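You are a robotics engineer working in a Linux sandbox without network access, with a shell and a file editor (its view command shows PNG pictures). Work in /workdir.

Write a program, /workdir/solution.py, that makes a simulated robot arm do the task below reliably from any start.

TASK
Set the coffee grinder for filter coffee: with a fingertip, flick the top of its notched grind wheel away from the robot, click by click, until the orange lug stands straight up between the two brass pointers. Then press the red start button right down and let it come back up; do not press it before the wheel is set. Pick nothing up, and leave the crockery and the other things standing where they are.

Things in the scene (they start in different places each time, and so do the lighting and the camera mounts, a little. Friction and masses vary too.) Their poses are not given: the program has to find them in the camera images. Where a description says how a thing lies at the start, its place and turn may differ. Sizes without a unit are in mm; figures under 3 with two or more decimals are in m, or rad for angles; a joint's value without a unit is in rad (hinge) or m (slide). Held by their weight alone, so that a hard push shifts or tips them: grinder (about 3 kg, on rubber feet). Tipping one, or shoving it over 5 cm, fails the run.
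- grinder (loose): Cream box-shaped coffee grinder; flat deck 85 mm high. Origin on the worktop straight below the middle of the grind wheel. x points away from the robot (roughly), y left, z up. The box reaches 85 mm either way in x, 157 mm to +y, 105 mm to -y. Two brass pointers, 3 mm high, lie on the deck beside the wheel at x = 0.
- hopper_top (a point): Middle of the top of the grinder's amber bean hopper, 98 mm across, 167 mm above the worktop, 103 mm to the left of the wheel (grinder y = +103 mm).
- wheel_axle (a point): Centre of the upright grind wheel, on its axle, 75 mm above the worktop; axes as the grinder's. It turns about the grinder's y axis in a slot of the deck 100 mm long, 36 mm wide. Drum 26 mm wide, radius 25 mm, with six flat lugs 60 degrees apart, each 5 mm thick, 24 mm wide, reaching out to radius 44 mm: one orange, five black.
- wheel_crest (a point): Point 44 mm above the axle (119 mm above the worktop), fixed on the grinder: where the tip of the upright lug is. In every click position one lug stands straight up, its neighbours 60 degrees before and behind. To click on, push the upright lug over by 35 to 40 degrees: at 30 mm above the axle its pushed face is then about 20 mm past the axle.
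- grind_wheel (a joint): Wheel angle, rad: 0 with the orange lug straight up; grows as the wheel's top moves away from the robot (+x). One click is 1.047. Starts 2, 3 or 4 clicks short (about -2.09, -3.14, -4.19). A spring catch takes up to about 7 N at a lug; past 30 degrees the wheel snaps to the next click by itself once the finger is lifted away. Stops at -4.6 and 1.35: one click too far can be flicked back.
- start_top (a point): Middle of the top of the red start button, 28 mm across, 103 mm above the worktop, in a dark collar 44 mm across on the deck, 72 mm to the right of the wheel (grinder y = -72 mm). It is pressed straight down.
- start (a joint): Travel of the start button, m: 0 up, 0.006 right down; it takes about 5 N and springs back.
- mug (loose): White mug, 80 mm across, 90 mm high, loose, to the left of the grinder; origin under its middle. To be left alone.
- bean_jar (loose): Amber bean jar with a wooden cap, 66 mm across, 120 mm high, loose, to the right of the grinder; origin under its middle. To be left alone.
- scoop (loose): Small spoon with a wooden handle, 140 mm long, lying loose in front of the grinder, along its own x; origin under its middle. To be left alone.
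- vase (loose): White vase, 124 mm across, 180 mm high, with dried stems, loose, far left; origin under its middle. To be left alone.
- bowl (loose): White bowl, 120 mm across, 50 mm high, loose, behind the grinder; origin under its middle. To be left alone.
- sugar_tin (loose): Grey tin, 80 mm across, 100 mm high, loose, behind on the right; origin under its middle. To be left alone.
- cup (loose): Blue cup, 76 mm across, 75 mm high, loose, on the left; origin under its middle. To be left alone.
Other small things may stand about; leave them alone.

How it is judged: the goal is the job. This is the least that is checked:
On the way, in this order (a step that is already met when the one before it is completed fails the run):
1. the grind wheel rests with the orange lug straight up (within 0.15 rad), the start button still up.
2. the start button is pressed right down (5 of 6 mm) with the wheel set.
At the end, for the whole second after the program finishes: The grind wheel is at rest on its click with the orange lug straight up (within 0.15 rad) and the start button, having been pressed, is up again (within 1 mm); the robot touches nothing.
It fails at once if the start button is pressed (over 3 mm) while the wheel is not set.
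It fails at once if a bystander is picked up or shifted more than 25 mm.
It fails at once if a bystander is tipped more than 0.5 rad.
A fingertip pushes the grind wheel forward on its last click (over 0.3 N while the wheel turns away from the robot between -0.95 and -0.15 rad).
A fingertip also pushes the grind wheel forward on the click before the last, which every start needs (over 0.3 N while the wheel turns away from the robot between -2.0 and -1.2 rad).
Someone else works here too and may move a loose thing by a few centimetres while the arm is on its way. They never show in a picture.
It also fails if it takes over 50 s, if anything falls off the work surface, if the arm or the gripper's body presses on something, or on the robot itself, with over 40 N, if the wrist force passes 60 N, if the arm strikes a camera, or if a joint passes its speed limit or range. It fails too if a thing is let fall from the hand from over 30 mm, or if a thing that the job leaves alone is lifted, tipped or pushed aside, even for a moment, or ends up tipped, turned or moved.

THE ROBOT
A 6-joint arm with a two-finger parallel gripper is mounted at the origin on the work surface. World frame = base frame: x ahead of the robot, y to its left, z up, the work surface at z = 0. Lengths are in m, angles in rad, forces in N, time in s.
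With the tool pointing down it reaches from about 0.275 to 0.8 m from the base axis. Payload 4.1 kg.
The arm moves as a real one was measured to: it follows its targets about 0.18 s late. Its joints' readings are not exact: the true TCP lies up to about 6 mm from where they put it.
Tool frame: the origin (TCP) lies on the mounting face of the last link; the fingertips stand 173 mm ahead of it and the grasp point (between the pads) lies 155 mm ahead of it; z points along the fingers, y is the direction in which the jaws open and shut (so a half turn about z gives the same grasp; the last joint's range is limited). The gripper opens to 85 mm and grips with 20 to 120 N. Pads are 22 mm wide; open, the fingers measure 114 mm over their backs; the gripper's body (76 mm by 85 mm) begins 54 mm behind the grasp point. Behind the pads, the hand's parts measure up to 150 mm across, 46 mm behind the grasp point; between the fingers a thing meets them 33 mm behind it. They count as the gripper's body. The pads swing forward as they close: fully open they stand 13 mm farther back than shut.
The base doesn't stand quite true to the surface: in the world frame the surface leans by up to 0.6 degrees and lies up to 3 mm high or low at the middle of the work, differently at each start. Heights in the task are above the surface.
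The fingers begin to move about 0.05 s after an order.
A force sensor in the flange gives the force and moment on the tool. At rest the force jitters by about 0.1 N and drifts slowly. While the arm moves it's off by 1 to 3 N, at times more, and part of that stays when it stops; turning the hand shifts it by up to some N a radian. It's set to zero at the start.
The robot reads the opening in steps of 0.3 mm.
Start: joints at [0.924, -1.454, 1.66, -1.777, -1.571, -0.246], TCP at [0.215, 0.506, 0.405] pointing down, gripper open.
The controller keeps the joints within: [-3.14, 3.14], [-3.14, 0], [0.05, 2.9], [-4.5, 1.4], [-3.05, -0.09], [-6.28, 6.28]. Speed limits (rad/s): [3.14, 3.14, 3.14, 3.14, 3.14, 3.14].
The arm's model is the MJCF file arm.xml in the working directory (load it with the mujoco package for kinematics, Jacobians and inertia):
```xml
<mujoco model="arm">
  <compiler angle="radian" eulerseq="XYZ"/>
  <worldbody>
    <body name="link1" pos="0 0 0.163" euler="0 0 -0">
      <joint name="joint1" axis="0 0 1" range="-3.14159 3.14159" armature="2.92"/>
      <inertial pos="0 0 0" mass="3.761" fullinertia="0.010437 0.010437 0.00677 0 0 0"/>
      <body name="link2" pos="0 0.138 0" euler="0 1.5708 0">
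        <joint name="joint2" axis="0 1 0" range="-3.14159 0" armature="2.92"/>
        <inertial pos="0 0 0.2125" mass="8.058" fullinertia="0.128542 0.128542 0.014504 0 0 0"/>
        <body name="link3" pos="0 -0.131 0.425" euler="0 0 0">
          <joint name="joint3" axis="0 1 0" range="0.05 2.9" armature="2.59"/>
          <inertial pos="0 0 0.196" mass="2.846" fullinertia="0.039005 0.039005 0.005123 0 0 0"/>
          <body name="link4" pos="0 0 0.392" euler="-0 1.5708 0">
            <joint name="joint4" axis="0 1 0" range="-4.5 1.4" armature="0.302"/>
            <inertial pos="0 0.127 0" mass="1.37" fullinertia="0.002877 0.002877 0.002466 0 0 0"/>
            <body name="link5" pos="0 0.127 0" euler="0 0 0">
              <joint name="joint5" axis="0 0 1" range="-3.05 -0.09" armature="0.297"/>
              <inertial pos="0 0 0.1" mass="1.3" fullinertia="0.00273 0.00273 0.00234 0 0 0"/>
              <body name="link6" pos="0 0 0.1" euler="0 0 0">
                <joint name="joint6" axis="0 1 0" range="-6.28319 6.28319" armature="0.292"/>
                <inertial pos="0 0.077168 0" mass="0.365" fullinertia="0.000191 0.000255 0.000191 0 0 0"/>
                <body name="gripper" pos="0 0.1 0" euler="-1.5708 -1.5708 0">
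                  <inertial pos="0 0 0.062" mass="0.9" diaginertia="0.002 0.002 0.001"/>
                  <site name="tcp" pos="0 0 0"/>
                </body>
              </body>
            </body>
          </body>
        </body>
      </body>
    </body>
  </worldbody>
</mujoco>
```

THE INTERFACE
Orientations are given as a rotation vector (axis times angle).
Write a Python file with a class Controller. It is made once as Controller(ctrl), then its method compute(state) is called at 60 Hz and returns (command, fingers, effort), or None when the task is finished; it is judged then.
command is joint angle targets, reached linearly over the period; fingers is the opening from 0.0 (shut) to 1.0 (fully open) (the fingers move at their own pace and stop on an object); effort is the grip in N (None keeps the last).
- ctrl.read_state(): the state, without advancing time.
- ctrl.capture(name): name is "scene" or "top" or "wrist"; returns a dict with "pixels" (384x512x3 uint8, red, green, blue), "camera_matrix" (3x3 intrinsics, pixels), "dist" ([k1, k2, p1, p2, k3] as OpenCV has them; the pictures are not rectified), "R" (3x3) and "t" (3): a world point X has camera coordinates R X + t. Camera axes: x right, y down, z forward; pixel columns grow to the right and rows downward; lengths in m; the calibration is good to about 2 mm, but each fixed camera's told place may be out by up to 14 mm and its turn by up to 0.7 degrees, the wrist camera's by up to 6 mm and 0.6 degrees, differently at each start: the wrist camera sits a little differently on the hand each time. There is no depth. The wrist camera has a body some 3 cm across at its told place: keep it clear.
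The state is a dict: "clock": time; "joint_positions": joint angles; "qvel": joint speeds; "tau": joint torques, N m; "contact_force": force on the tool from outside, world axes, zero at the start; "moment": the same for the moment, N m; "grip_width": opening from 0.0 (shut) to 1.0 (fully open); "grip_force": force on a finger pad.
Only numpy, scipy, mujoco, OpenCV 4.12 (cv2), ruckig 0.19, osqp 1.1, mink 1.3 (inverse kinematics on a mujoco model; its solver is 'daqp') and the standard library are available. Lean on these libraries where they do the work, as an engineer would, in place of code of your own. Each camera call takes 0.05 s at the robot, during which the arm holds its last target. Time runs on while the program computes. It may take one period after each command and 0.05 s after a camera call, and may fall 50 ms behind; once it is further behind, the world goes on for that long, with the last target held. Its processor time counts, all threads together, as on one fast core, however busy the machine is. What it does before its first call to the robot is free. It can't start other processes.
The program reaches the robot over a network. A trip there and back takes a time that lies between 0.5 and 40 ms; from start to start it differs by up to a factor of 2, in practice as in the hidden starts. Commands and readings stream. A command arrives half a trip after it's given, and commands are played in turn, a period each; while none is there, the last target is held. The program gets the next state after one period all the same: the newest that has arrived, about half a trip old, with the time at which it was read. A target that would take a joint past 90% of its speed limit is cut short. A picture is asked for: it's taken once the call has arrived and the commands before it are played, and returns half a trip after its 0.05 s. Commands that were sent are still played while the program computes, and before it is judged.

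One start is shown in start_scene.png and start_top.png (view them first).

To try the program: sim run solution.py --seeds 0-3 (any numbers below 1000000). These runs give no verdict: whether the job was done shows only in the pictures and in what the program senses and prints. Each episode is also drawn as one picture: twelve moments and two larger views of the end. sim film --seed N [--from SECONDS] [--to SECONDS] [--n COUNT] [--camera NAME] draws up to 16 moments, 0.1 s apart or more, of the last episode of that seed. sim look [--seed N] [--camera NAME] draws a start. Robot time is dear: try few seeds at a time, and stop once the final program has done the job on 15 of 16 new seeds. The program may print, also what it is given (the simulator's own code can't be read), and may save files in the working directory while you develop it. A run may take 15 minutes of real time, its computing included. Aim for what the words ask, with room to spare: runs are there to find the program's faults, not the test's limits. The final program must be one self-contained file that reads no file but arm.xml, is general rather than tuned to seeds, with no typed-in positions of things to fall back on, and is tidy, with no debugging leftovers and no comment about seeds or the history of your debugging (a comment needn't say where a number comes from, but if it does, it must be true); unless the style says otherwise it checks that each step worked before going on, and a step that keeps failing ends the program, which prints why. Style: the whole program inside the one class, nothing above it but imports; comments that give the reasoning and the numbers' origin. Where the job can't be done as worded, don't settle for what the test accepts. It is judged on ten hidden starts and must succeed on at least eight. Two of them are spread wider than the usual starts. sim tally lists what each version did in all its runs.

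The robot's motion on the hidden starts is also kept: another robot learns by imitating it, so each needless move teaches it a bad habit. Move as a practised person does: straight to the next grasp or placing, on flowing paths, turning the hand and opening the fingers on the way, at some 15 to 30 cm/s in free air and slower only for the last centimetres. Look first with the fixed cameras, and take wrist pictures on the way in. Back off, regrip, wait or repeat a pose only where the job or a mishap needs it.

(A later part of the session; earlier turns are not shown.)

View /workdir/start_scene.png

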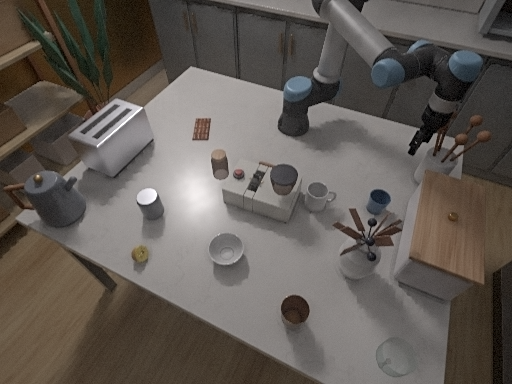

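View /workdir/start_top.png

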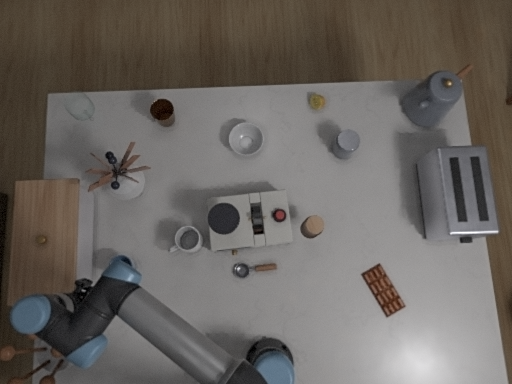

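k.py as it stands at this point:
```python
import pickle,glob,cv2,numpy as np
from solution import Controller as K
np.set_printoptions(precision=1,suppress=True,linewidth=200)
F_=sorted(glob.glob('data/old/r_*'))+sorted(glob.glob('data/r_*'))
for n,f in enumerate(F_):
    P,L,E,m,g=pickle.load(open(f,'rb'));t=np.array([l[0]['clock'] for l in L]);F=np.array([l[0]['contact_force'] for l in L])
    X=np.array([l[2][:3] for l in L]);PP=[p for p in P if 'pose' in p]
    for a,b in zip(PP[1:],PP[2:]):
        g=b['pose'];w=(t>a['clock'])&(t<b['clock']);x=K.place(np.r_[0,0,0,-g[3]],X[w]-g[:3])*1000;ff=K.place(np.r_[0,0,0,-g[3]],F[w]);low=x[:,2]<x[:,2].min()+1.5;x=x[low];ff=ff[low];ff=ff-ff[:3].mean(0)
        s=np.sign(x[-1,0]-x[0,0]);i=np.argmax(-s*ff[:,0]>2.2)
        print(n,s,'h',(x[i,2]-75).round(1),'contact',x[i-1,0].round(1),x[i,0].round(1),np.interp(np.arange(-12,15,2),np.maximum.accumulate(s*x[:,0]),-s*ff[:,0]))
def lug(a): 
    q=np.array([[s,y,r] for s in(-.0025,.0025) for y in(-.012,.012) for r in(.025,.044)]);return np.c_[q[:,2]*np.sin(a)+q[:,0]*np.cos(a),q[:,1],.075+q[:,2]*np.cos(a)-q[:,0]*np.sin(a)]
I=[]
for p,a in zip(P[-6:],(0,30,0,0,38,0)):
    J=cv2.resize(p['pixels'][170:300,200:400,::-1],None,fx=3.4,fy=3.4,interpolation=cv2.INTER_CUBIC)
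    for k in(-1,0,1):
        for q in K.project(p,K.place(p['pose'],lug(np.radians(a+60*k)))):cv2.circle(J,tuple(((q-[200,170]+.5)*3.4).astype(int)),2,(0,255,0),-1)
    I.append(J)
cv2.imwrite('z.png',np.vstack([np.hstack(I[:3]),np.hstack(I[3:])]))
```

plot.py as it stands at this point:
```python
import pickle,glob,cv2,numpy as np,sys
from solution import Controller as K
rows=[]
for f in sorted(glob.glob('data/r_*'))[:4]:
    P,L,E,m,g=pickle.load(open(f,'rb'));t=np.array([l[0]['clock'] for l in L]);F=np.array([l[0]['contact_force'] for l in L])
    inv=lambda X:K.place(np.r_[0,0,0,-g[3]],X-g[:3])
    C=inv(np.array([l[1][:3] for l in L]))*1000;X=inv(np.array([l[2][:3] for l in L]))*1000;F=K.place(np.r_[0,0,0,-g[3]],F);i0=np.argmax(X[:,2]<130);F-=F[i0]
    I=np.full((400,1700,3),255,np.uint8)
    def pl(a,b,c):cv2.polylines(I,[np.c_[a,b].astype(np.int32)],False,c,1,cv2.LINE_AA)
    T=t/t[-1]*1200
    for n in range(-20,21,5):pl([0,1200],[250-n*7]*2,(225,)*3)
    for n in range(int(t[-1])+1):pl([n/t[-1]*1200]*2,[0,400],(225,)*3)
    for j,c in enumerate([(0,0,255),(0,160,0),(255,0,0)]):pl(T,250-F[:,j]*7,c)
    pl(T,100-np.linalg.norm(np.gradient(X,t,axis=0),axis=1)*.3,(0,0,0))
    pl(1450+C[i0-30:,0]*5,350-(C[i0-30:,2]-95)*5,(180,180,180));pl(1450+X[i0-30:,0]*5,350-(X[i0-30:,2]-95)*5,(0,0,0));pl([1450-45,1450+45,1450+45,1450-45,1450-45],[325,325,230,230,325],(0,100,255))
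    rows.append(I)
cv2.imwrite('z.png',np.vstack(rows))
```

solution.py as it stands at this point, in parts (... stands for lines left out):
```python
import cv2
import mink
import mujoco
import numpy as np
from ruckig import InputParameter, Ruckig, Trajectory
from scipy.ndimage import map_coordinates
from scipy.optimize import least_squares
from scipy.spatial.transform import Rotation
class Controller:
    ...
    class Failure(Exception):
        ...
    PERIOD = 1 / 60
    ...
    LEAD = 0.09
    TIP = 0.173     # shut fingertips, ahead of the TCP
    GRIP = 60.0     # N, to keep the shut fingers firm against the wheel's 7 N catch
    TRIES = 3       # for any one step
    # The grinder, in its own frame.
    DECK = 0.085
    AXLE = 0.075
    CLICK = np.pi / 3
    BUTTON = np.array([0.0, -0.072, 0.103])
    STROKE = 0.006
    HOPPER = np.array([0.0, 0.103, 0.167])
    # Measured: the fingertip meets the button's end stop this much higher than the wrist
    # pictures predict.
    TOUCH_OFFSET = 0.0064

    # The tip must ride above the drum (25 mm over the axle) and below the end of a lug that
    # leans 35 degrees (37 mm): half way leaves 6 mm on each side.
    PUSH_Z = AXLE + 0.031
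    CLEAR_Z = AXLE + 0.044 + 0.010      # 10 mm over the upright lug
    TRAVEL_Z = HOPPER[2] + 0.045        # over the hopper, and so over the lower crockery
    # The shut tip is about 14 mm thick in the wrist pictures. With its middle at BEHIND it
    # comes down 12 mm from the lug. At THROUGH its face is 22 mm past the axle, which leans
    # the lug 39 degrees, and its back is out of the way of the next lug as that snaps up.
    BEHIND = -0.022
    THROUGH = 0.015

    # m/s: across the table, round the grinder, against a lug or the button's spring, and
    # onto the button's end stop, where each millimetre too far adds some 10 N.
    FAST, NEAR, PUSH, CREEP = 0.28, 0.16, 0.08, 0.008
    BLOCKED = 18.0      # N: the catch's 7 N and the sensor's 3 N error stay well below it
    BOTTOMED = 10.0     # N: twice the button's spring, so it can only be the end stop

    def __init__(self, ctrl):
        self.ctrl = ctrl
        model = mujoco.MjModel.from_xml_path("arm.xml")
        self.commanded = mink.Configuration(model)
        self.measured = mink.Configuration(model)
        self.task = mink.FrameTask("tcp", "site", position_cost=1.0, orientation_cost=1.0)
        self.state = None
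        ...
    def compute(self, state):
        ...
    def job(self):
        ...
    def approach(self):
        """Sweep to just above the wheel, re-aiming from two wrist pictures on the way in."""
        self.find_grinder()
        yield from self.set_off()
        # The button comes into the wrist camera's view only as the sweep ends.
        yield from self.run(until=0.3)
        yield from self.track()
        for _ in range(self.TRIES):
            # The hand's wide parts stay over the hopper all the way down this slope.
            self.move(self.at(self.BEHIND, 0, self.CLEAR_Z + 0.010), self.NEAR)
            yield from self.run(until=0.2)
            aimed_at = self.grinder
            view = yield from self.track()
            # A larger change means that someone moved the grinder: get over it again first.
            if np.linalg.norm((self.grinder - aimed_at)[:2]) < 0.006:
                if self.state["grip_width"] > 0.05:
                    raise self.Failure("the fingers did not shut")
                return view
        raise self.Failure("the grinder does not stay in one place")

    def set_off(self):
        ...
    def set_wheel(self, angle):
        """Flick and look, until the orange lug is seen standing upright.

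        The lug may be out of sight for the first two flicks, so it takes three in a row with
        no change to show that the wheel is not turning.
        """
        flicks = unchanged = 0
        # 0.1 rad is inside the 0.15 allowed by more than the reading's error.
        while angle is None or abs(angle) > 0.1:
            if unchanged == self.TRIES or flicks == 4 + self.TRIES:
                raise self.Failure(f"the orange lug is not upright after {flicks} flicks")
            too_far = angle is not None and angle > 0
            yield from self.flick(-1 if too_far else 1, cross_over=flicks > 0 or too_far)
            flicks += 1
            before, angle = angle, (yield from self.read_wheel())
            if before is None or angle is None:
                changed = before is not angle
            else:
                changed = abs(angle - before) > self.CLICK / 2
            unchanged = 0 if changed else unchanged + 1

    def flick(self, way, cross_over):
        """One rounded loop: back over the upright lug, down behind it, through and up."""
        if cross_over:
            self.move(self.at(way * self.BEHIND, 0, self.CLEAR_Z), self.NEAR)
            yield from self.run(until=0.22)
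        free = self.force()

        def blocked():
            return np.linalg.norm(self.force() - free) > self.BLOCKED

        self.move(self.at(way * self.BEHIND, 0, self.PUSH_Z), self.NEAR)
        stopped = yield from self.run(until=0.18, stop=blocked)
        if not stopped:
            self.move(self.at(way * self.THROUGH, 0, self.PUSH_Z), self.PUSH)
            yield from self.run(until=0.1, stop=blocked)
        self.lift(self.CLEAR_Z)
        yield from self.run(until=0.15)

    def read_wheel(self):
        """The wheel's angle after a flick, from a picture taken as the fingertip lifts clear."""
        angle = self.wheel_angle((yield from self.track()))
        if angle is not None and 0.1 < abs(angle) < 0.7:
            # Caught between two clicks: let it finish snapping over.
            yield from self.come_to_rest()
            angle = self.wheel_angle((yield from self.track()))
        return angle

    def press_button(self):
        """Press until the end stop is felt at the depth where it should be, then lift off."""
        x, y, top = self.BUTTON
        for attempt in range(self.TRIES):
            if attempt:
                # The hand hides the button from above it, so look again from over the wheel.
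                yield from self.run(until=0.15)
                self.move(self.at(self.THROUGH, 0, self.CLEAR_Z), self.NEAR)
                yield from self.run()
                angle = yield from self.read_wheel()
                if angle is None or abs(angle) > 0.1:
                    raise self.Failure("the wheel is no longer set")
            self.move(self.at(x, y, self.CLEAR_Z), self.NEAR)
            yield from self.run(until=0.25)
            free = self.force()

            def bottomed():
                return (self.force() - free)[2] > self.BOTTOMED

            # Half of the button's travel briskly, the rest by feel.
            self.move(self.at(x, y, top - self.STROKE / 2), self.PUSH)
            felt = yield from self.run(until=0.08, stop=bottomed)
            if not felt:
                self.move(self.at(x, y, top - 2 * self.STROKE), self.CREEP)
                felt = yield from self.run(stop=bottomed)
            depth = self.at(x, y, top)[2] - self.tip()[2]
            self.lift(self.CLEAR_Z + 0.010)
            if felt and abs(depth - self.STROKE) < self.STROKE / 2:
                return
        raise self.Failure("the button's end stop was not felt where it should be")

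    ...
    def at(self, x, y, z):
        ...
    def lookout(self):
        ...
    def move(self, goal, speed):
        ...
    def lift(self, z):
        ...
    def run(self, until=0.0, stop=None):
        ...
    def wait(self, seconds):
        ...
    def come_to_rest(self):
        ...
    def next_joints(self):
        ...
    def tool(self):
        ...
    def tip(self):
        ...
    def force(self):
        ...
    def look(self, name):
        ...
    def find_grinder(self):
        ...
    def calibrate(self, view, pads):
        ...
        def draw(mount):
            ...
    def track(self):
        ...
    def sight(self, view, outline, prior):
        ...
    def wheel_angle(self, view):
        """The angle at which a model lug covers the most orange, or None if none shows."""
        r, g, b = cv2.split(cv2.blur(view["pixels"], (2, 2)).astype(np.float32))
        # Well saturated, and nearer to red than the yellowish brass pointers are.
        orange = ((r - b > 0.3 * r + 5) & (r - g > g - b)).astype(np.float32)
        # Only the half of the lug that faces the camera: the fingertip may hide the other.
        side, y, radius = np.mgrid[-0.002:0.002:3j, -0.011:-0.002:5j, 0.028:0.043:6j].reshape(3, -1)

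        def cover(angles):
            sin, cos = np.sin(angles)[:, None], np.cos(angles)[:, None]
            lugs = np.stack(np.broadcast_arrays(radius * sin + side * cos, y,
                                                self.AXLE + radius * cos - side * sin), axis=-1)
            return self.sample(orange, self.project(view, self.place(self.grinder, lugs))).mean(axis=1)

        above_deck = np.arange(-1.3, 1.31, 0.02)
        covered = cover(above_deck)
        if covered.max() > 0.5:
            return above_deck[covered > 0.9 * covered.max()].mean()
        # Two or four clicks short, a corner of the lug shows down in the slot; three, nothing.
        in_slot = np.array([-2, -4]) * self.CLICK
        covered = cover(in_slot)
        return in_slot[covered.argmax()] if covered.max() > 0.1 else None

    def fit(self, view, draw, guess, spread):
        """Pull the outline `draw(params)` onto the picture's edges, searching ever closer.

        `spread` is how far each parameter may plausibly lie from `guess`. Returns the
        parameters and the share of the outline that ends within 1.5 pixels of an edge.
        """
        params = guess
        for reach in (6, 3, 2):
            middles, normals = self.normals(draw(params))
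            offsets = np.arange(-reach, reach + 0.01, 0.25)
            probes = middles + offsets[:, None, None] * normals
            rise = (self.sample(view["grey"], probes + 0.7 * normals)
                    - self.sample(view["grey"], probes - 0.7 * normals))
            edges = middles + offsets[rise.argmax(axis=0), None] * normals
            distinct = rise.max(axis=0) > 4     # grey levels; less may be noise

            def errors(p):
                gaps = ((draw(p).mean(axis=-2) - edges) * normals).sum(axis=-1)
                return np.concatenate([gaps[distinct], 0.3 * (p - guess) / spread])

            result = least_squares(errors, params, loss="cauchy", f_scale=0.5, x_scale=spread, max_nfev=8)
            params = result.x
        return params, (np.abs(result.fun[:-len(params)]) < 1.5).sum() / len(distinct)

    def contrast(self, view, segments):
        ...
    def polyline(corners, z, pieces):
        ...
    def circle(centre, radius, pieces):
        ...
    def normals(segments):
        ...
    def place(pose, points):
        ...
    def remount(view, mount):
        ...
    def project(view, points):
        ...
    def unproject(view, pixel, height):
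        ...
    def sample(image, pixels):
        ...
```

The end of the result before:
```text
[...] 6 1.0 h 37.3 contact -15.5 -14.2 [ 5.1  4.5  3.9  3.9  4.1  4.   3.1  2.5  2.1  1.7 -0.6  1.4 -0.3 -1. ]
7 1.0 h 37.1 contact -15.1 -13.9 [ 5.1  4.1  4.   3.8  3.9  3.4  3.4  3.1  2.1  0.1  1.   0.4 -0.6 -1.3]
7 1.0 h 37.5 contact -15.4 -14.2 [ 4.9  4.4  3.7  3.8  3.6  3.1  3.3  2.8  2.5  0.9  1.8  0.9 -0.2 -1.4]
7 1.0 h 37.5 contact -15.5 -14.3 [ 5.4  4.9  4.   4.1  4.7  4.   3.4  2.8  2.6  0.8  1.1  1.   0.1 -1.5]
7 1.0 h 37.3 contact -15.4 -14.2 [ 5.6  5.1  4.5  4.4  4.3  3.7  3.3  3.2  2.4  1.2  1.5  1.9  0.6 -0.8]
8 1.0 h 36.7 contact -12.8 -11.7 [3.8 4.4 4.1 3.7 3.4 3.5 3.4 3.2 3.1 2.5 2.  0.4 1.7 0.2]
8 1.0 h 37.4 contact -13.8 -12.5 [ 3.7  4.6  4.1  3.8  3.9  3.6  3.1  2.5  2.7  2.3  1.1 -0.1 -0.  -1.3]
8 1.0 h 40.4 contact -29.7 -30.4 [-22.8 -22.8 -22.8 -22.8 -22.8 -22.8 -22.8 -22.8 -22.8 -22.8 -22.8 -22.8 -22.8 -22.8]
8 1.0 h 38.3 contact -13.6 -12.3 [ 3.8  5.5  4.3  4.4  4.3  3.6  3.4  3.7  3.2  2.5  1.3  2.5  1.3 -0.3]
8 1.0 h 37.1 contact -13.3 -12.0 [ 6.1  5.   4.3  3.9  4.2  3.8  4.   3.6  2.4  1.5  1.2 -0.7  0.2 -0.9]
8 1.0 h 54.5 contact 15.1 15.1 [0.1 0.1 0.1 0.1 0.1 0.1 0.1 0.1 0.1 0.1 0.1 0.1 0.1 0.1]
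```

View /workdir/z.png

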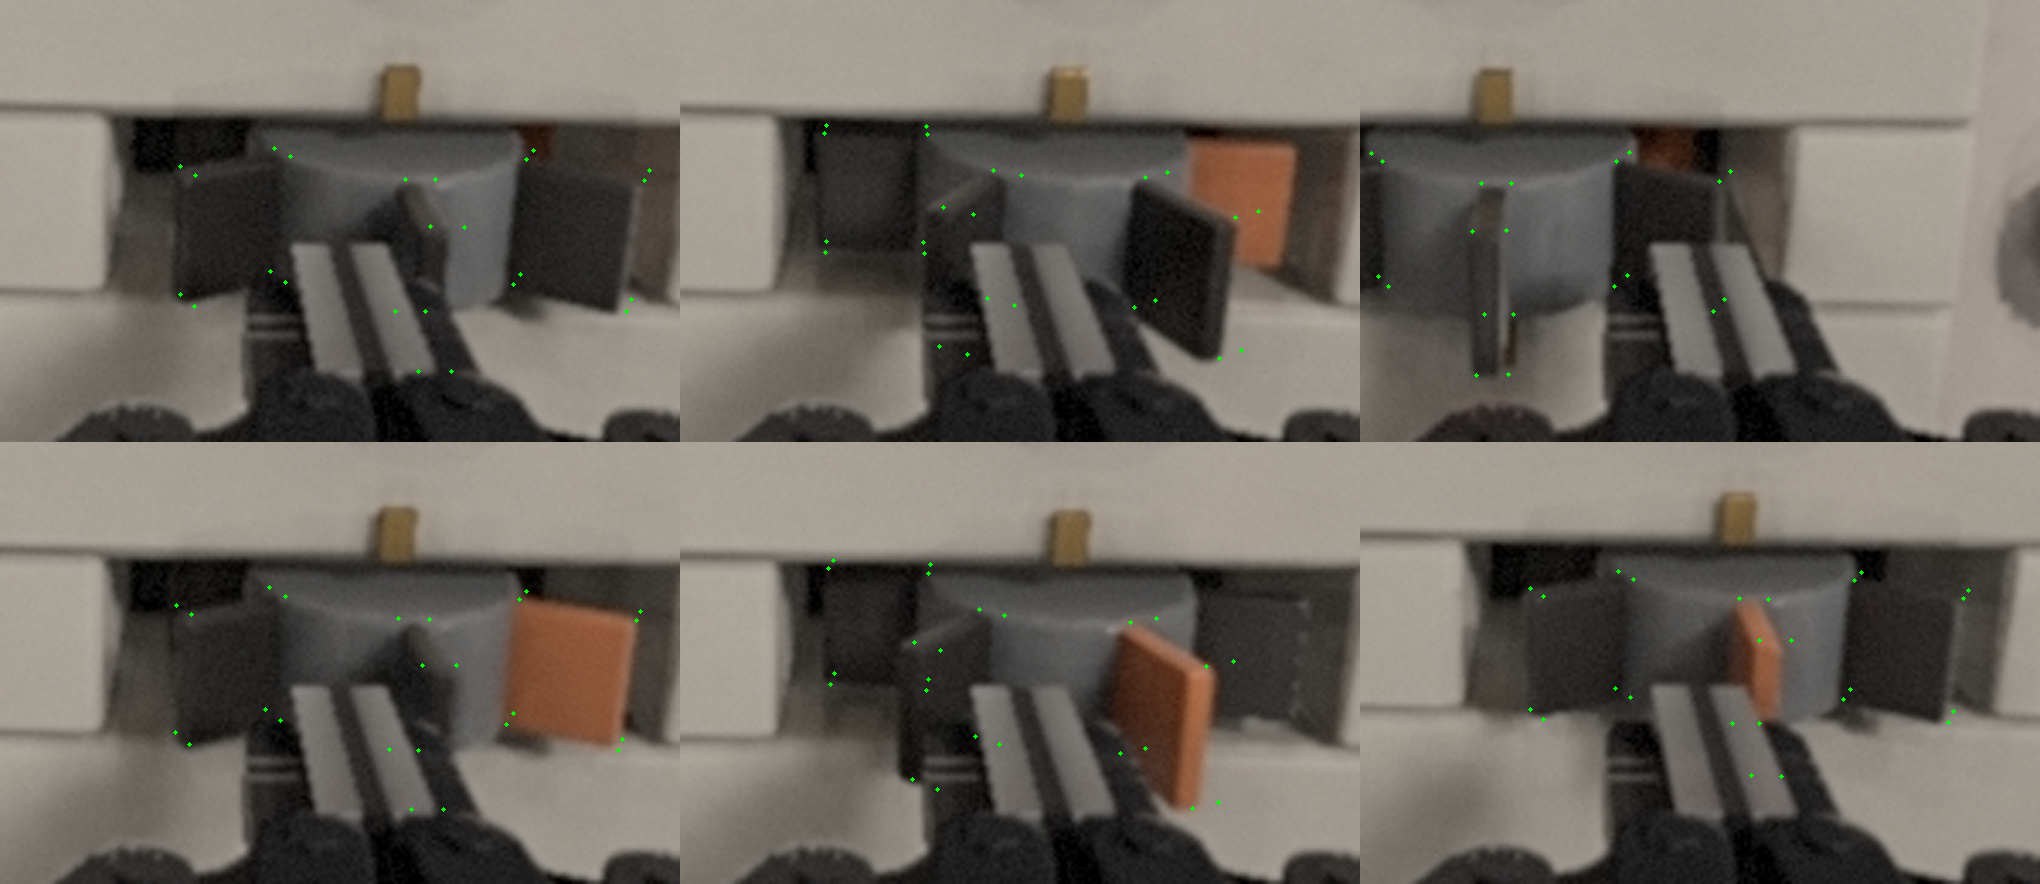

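```bash
cd /workdir; cat > k.py <<'E'
import pickle,glob,cv2,numpy as np
from solution import Controller as K
k=K(None)
F_=sorted(glob.glob('data/old/r_*'))+sorted(glob.glob('data/r_*'));I=[]
for n in(8,3,4,5,6,2):
    P=pickle.load(open(F_[n],'rb'))[0];p=[p for p in P if 'pose' in p][2]
    J=cv2.resize(p['pixels'][40:290,170:470,::-1],None,fx=2.3,fy=2.3,interpolation=cv2.INTER_CUBIC)
    for q in K.project(p,K.place(p['pose'],k.near_outline)).mean(1):cv2.circle(J,tuple(((q-[170,40]+.5)*2.3).astype(int)),1,(0,255,0),-1)
    I.append(J)
cv2.imwrite('z.png',np.vstack([np.hstack(I[:3]),np.hstack(I[3:])]))
E
python k.py
```

View /workdir/z.png

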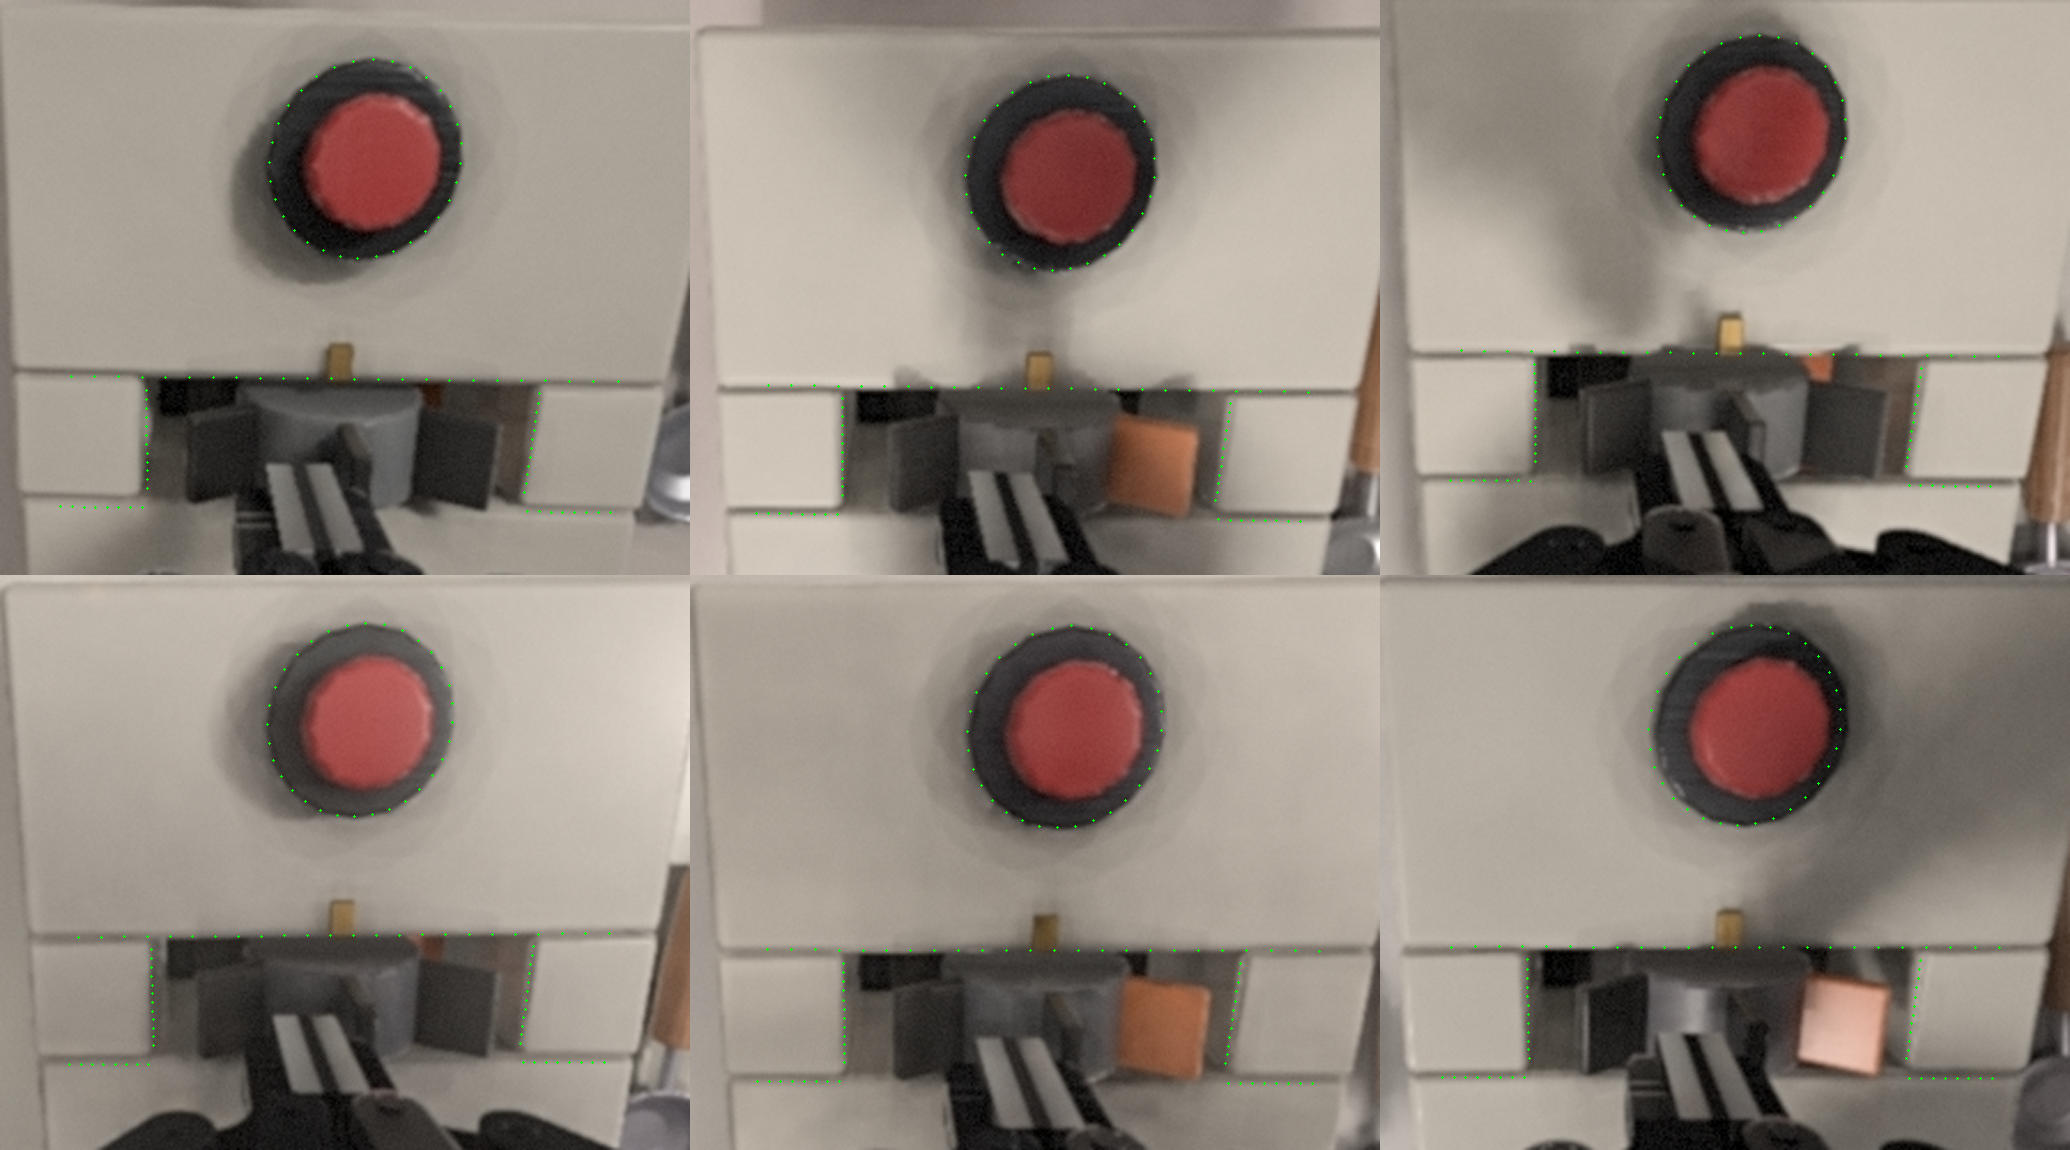

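```bash
cd /workdir; sed -i 's/THROUGH = 0.015/THROUGH = 0.021/; s/BEHIND = -0.022/BEHIND = -0.025/' solution.py; cat solution.py wrap.txt > dev.py; cat >> dev.py <<'E'
    def set_wheel(s,a):
        s.move(s.at(0,0,s.CLEAR_Z),.1);yield from s.come_to_rest();yield from s.track()
        s.move(s.at(0,0,.125),.1);yield from s.come_to_rest();f=s.force();s.move(s.at(0,0,.108),.004)
        yield from s.run(stop=lambda:(s.force()-f)[2]>2.5)
        print('lug top met at (119 = as told)',round(1000*(s.tip()[2]-s.grinder[2]),1));s.lift(s.CLEAR_Z);yield from s.run()
        yield from s.press_probe()
    def press_probe(s):
        raise s.Failure('probe only');yield
E
sim run dev.py --seeds 7-9; cat > k.py <<'E'
import pickle,glob,cv2,numpy as np
F_=sorted(glob.glob('data/old/r_*'))
p=[p for p in pickle.load(open(F_[2],'rb'))[0] if 'pose' in p][2];print(p['pixels'][228:244:4,356:384:8].tolist())
E
python k.py
```

```text
seed 7: ran (8.56 s)
  peaks (forces smoothed over 0.04 s; joint_speed as a share of its limit): {'wrist_N': 4.78, 'joint_speed': 0.35}
  printed:
    lug top met at (119 = as told) 121.9
    Stopped: probe only.
    coarse(486 191 -0 30) sh1.00 sh0.84 d(5.2 -0.5 2.9 -41) sh0.86 d(-0.3 -1.0 -1.3 6) W=-4.19
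     sh0.84 d(-0.4 -0.5 -0.3 1)
seed 8: ran (8.57 s)
  peaks (forces smoothed over 0.04 s; joint_speed as a share of its limit): {'wrist_N': 4.26, 'joint_speed': 0.36}
  printed:
    lug top met at (119 = as told) 121.9
    Stopped: probe only.
    coarse(563 221 -0 60) sh1.00 sh0.89 d(1.7 3.8 -4.5 11) sh0.85 d(-1.4 0.7 2.0 13) W=None
     sh0.76 d(-0.3 -0.7 1.0 -5)
seed 9: ran (8.82 s)
  peaks (forces smoothed over 0.04 s; joint_speed as a share of its limit): {'wrist_N': 5.49, 'joint_speed': 0.22}
  printed:
    lug top met at (119 = as told) 121.8
    Stopped: probe only.
    coarse(542 -1 -0 510) sh1.00 sh0.83 d(-8.4 -11.0 0.5 -19) sh0.97 d(-1.0 1.1 -2.4 1) W=None
     sh0.97 d(-0.2 -0.1 0.6 -3)
seed 7 drawn, picture: /workdir/pics/film_18_7.png
seed 8 drawn, picture: /workdir/pics/film_18_8.png
seed 9 drawn, picture: /workdir/pics/film_18_9.png
3 run
[[[152, 118, 106], [202, 160, 144], [216, 172, 154], [221, 173, 153]], [[183, 149, 135], [207, 167, 151], [221, 178, 161], [222, 175, 157]], [[195, 160, 146], [212, 173, 157], [222, 180, 163], [225, 180, 161]], [[201, 166, 152], [223, 184, 169], [228, 187, 171], [227, 182, 164]]]
```

```bash
cd /workdir; python - <<'E'
s=open('solution.py').read()
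def rep(a,b):
    global s
    assert s.count(a)==1,a
    s=s.replace(a,b)
rep('''    # Measured: the fingertip meets the button's end stop this much higher than the wrist
    # pictures predict.
    TOUCH_OFFSET = 0.0064
''','''    # Measured by touch: the fingertip meets the upright lug's top TOUCH_OFFSET higher than the
    # wrist pictures predict, and the button's end stop higher again by BUTTON_OFFSET.
    TOUCH_OFFSET = 0.0029
    BUTTON_OFFSET = 0.0035
''')
rep('''    # The shut tip is about 14 mm thick in the wrist pictures. With its middle at BEHIND it
    # comes down 12 mm from the lug. At THROUGH its face is 22 mm past the axle, which leans
    # the lug 39 degrees, and its back is out of the way of the next lug as that snaps up.
''','''    # The shut tip is about 13 mm thick in the wrist pictures, and its shoulders, by where they
    # meet a lug, 26 mm. With its middle at BEHIND it comes down 9 mm from the lug. At THROUGH
    # it has leant the lug 45 degrees, well past the 30 where friction can leave the wheel
    # balanced, and its back is out of the way of the next lug as that snaps up.
''')
rep('''    FAST, NEAR''','''    FAST, NEAR''')
rep('''    BOTTOMED = 10.0     # N: twice the button's spring, so it can only be the end stop
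''','''    BOTTOMED = 10.0     # N: twice the button's spring, so it can only be the end stop
    UPRIGHT = 0.12      # rad: the 0.15 allowed, less the 0.03 by which readings scatter
''')
rep('''        # 0.1 rad is inside the 0.15 allowed by more than the reading's error.
        while angle is None or abs(angle) > 0.1:''','''        while angle is None or abs(angle) > self.UPRIGHT:''')
rep('''            too_far = angle is not None and angle > 0
            yield from self.flick(-1 if too_far else 1, cross_over=flicks > 0 or too_far)
''','''            way = -1 if angle is not None and angle > 0 else 1
            # Balanced half way between clicks, the wheel has its gap between lugs on top.
            balanced = angle is not None and abs(abs(angle) - self.CLICK / 2) < 0.2
            yield from self.flick(0.0 if balanced else way * self.BEHIND, way * self.THROUGH)
''')
rep('''    def flick(self, way, cross_over):
        """One rounded loop: back over the upright lug, down behind it, through and up."""
        if cross_over:
            self.move(self.at(way * self.BEHIND, 0, self.CLEAR_Z), self.NEAR)
''','''    def flick(self, behind, through):
        """One rounded loop: back over the upright lug, down behind it, through and up."""
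        above = self.at(behind, 0, self.CLEAR_Z)
        if np.linalg.norm((above - self.goal)[:2]) > self.IN_LINE:
            self.move(above, self.NEAR)
''')
rep("self.at(way * self.BEHIND, 0, self.PUSH_Z)","self.at(behind, 0, self.PUSH_Z)")
rep("self.at(way * self.THROUGH, 0, self.PUSH_Z)","self.at(through, 0, self.PUSH_Z)")
rep("[:2]) < 0.006:","[:2]) < self.IN_LINE:")
rep('''    THROUGH = 0.021
''','''    THROUGH = 0.021
    IN_LINE = 0.006     # a sideways miss under this, less than the 9 mm, is made up going down
''')
rep("0.1 < abs(angle) < 0.7:","self.UPRIGHT < abs(angle) < self.CLICK / 2 + 0.2:")
rep("abs(angle) > 0.1:\n                    raise","abs(angle) > self.UPRIGHT:\n                    raise")
rep("x, y, top = self.BUTTON\n","x, y, top = self.BUTTON + [0, 0, self.BUTTON_OFFSET]\n")
rep('''        # Well saturated, and nearer to red than the yellowish brass pointers are.
        orange = ((r - b > 0.3 * r + 5) & (r - g > g - b)).astype(np.float32)''','''        # More colourful than the light's tint can make grey (glare bleaches the lug, hence the
        # cap), and nearer to red than the yellowish brass pointers are.
        orange = ((r - b > np.minimum(0.3 * r + 5, 45)) & (r - g > g - b)).astype(np.float32)''')
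open('solution.py','w').write(s)
E
sed -i 's/s.at(0,0,.103)/s.at(0,0,.1065)/' wrap.txt
mv data/r_* data/old/
cat solution.py wrap.txt > dev.py; cat >> dev.py <<'E'
    def move(s,goal,speed):
        # slow press, to measure the button's whole travel
        if speed==s.PUSH and goal[2]<s.at(0,0,.105)[2]:
            super().move(goal+[0,0,.007,0],speed);return
        super().move(goal,speed)
E
sim run dev.py --seeds 8-9; python plot.py; python - <<'E'
import pickle,glob,numpy as np
for f in sorted(glob.glob('/workdir/data/r_*')):
    P,L,E,m,g=pickle.load(open(f,'rb'));z=np.array([l[2][2]-g[2] for l in L])*1000;F=np.array([l[0]['contact_force'][2] for l in L]);i=F.argmax()
    print([(float(round(z[j],1)),float(round(F[j]-F[i-80],1))) for j in range(i-80,i+24,3)])
E
```

View /workdir/z.png

```text
seed 8: ran (12.22 s)
  peaks (forces smoothed over 0.04 s; joint_speed as a share of its limit): {'wrist_N': 17.95, 'joint_speed': 0.36}
  printed:
    Done: the orange lug stands upright and the button was pressed to its stop.
    coarse(563 221 -0 60) sh1.00 sh0.88 d(1.7 3.7 -4.2 11) sh0.83 d(-1.2 0.7 0.7 11) W=None
     sh0.76 d(-1.4 -0.9 1.9 -4) W=-2.09
     sh0.77 d(-0.2 0.1 -0.4 2) W=-0.86
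     sh0.94 d(0.3 -0.0 -0.0 -3) W=0.04
     depth 5.3
seed 9: ran (10.74 s)
  peaks (forces smoothed over 0.04 s; joint_speed as a share of its limit): {'wrist_N': 17.85, 'joint_speed': 0.22}
  printed:
    Done: the orange lug stands upright and the button was pressed to its stop.
    coarse(542 -1 -0 510) sh1.00 sh0.81 d(-8.5 -11.0 0.4 -20) sh0.96 d(-0.9 1.1 -2.2 1) W=-2.09
     sh0.86 d(-0.3 0.1 0.6 -3) W=-0.9
     sh0.84 d(0.1 -0.1 0.2 -0) W=0.0
     depth 6.3
seed 8 drawn, picture: /workdir/pics/film_20_8.png
seed 9 drawn, picture: /workdir/pics/film_20_9.png
2 run
[(112.6, 0.0), (112.3, 0.2), (111.9, 0.1), (111.5, 0.3), (111.1, 0.1), (110.7, 0.1), (110.3, 0.1), (109.9, 0.1), (109.5, -0.0), (109.2, 1.3), (108.8, 1.8), (108.4, 1.8), (108.0, 2.1), (107.7, 2.2), (107.3, 2.6), (106.9, 2.9), (106.5, 3.1), (106.1, 3.7), (105.7, 3.8), (105.3, 3.5), (105.0, 3.6), (104.6, 4.2), (104.2, 4.6), (103.8, 4.8), (103.4, 5.0), (103.1, 11.2), (103.0, 15.8), (103.0, 17.5), (103.2, 9.9), (104.1, 3.3), (107.0, 0.7), (111.8, -1.6), (118.1, -1.7), (125.1, -1.0), (131.7, 0.7)]
[(114.3, 0.0), (113.3, 0.5), (112.8, 0.9), (112.5, 0.6), (112.1, 0.7), (111.7, 0.7), (111.3, 0.5), (110.9, 0.6), (110.5, 0.8), (110.2, 2.0), (109.8, 1.9), (109.4, 2.1), (109.1, 2.5), (108.7, 3.0), (108.3, 3.0), (107.9, 3.2), (107.5, 4.0), (107.1, 3.8), (106.7, 4.0), (106.4, 4.4), (106.0, 4.3), (105.6, 4.8), (105.2, 5.0), (104.8, 5.3), (104.4, 5.2), (104.1, 11.4), (104.0, 15.8), (103.9, 18.1), (104.1, 12.6), (104.8, 3.7), (107.2, 1.9), (111.6, -1.4), (117.6, -0.4), (124.4, 0.2), (131.0, 1.1)]
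```

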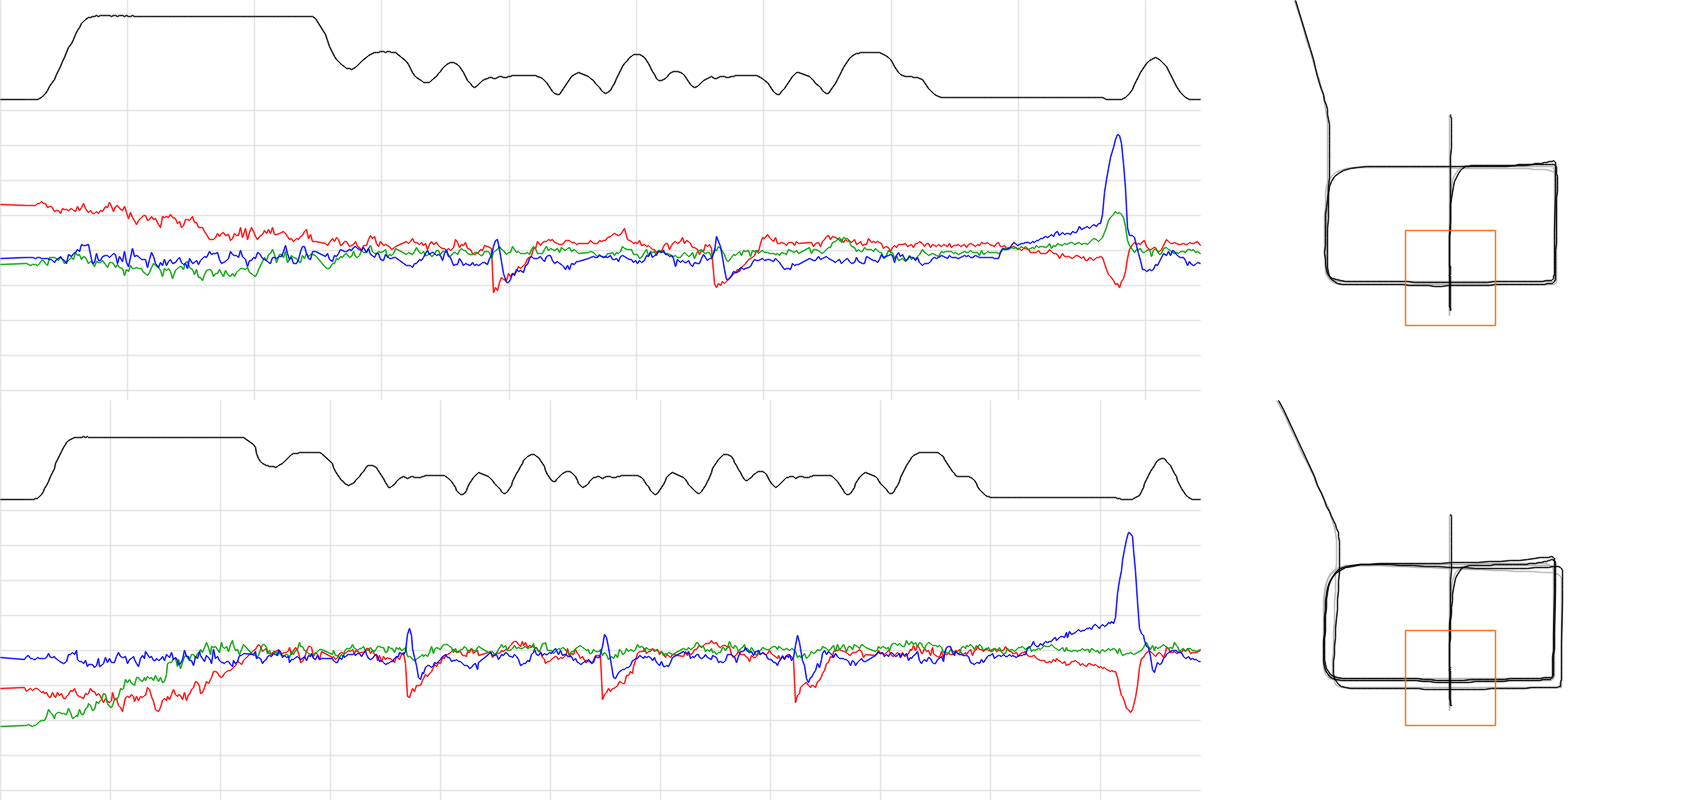

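```bash
cd /workdir; python - <<'E'
s=open('solution.py').read()
def rep(a,b):
    global s
    assert s.count(a)==1,a
    s=s.replace(a,b)
rep('''        def cover(angles):
''','''        def cover(angles):
            """At each angle: the share of the lug that is orange, and its area in the picture."""
''')
rep('''            return self.sample(orange, self.project(view, self.place(self.grinder, lugs))).mean(axis=1)
''','''            pixels = self.project(view, self.place(self.grinder, lugs)).astype(np.float32)
            areas = np.array([cv2.contourArea(cv2.convexHull(lug)) for lug in pixels])
            return self.sample(orange, pixels).mean(axis=1), areas
''')
rep('''        covered = cover(above_deck)
        if covered.max() > 0.5:
            return above_deck[covered > 0.9 * covered.max()].mean()
''','''        shares, areas = cover(above_deck)
        if shares.max() > 0.5:
            # Orange area less other area, lest a lug seen edge on hide inside a broad patch.
            return above_deck[(areas * (2 * shares - 1)).argmax()]
''')
rep('''        covered = cover(in_slot)
        return in_slot[covered.argmax()] if covered.max() > 0.1 else None''','''        shares, _ = cover(in_slot)
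        return in_slot[shares.argmax()] if shares.max() > 0.1 else None''')
rep("UPRIGHT = 0.12      # rad: the 0.15 allowed, less the 0.03 by which readings scatter","UPRIGHT = 0.15      # rad; a wheel that rests this near to a click is held in it by the catch")
open('solution.py','w').write(s)
E
cat > k.py <<'E'
import pickle,glob,cv2,numpy as np,time
from solution import Controller as K
k=K(None)
for f in sorted(glob.glob('data/old/r_*'))+sorted(glob.glob('data/r_*')):
    o=[]
    for p in [p for p in pickle.load(open(f,'rb'))[0] if 'pose' in p][1:]:
        k.grinder=p['pose'];t=time.time();a=k.wheel_angle(p);o.append(a if a is None else float(round(a,2)))
    print(o,round(time.time()-t,3))
E
python k.py
```

```text
[-2.09, -0.8, 0.0, 1.0, 0.0] 0.005
[-2.09, -0.84, 0.0, 0.98, 0.0] 0.005
[-2.09, -0.92, -0.02] 0.005
[-2.09, -0.78, -0.02] 0.005
[None, -2.09, -0.78, -0.02] 0.005
[None, -2.09, -1.02, 0.0] 0.004
[-2.09, -0.78, -0.02] 0.005
[-4.19, None, -2.09, -0.8, 0.0] 0.005
[None, -2.09, -0.88, -2.09, -0.78, -0.28, 0.02] 0.005
[-4.19, -4.19] 0.005
[None, None] 0.005
[None, -2.09] 0.006
[-2.09, -0.78, 0.0] 0.005
[None, -2.09, -0.72, 0.04] 0.005
```

```bash
cd /workdir; python - <<'E'
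s=open('solution.py').read()
a=s.index("        # Only the half of the lug that faces");b=s.index("    def fit(self")
s=s[:a]+'''        side, across, radius = np.mgrid[-0.002:0.002:3j, 0:1:7j, 0.028:0.043:6j].reshape(3, -1)

        def cover(angles):
            sin, cos = np.sin(angles)[:, None], np.cos(angles)[:, None]
            # Near the top only the camera's side of the lug counts: the fingertip may hide the rest.
            y = -0.0115 + across * np.interp(np.abs(sin), [0.3, 0.6], [0.010, 0.023])
            lugs = np.stack([radius * sin + side * cos, y, self.AXLE + radius * cos - side * sin], axis=-1)
            return self.sample(orange, self.project(view, self.place(self.grinder, lugs))).mean(axis=1)

        above_deck = np.arange(-1.3, 1.31, 0.02)
        covered = cover(above_deck)
        if covered.max() > 0.5:
            return above_deck[covered > 0.9 * covered.max()].mean()
        # Two or four clicks short, a corner of the lug shows down in the slot; three, nothing.
        in_slot = np.array([-2, -4]) * self.CLICK
        covered = cover(in_slot)
        return in_slot[covered.argmax()] if covered.max() > 0.05 else None

'''+s[b:]
open('solution.py','w').write(s)
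open('dbg.py','w').write(s.replace("        if covered.max() > 0.5:","        print('%.2f'%covered.max(),cover(np.array([-2,-4])*self.CLICK).round(2),end=' ')\n        if covered.max() > 0.5:"))
E
sed -i 's/from solution/from dbg/; s/print(o,/print("\\n   ",o,/' k.py; python k.py
```

```text
0.10 [0.3 0. ] 0.99 [0.26 0.  ] 0.93 [0. 0.] 1.00 [0.   0.48] 0.79 [0. 0.] 
    [-2.09, -1.01, 0.01, 0.97, -0.01] 0.007
0.09 [0.26 0.  ] 0.97 [0.24 0.  ] 0.90 [0. 0.] 0.99 [0.   0.48] 0.80 [0. 0.] 
    [-2.09, -0.97, 0.0, 0.97, 0.0] 0.006
0.09 [0.23 0.  ] 0.98 [0.23 0.  ] 0.98 [0. 0.] 
    [-2.09, -1.02, -0.03] 0.006
0.09 [0.23 0.  ] 0.99 [0.24 0.  ] 0.99 [0. 0.] 
    [-2.09, -1.02, -0.01] 0.005
0.00 [0. 0.] 0.04 [0.2 0. ] 1.00 [0.28 0.  ] 0.89 [0. 0.] 
    [None, -2.09, -0.99, -0.01] 0.008
0.00 [0. 0.] 0.02 [0.09 0.  ] 0.93 [0.2 0. ] 0.87 [0. 0.] 
    [None, -2.09, -1.24, 0.01] 0.007
0.10 [0.21 0.  ] 0.99 [0.23 0.  ] 0.91 [0. 0.] 
    [-2.09, -0.99, -0.01] 0.009
0.09 [0.   0.26] 0.00 [0. 0.] 0.02 [0.12 0.  ] 0.99 [0.26 0.  ] 0.92 [0. 0.] 
    [-4.19, None, -2.09, -1.01, 0.0] 0.007
0.00 [0. 0.] 0.02 [0.11 0.  ] 0.65 [0.29 0.  ] 0.11 [0.23 0.  ] 0.99 [0.28 0.  ] 0.98 [0.09 0.  ] 0.96 [0. 0.] 
    [None, -2.09, -1.23, -2.09, -1.03, -0.27, 0.03] 0.006
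0.08 [0.   0.25] 0.14 [0.   0.33] 
    [-4.19, -4.19] 0.006
0.00 [0. 0.] 0.00 [0. 0.] 
    [None, None] 0.006
0.01 [0.03 0.  ] 0.05 [0.08 0.  ] 
    [None, -2.09] 0.007
0.05 [0.08 0.  ] 0.99 [0.15 0.  ] 0.95 [0. 0.] 
    [-2.09, -1.0, 0.0] 0.007
0.00 [0. 0.] 0.01 [0.08 0.  ] 0.99 [0.24 0.  ] 0.96 [0. 0.] 
    [None, -2.09, -0.96, 0.04] 0.008
```

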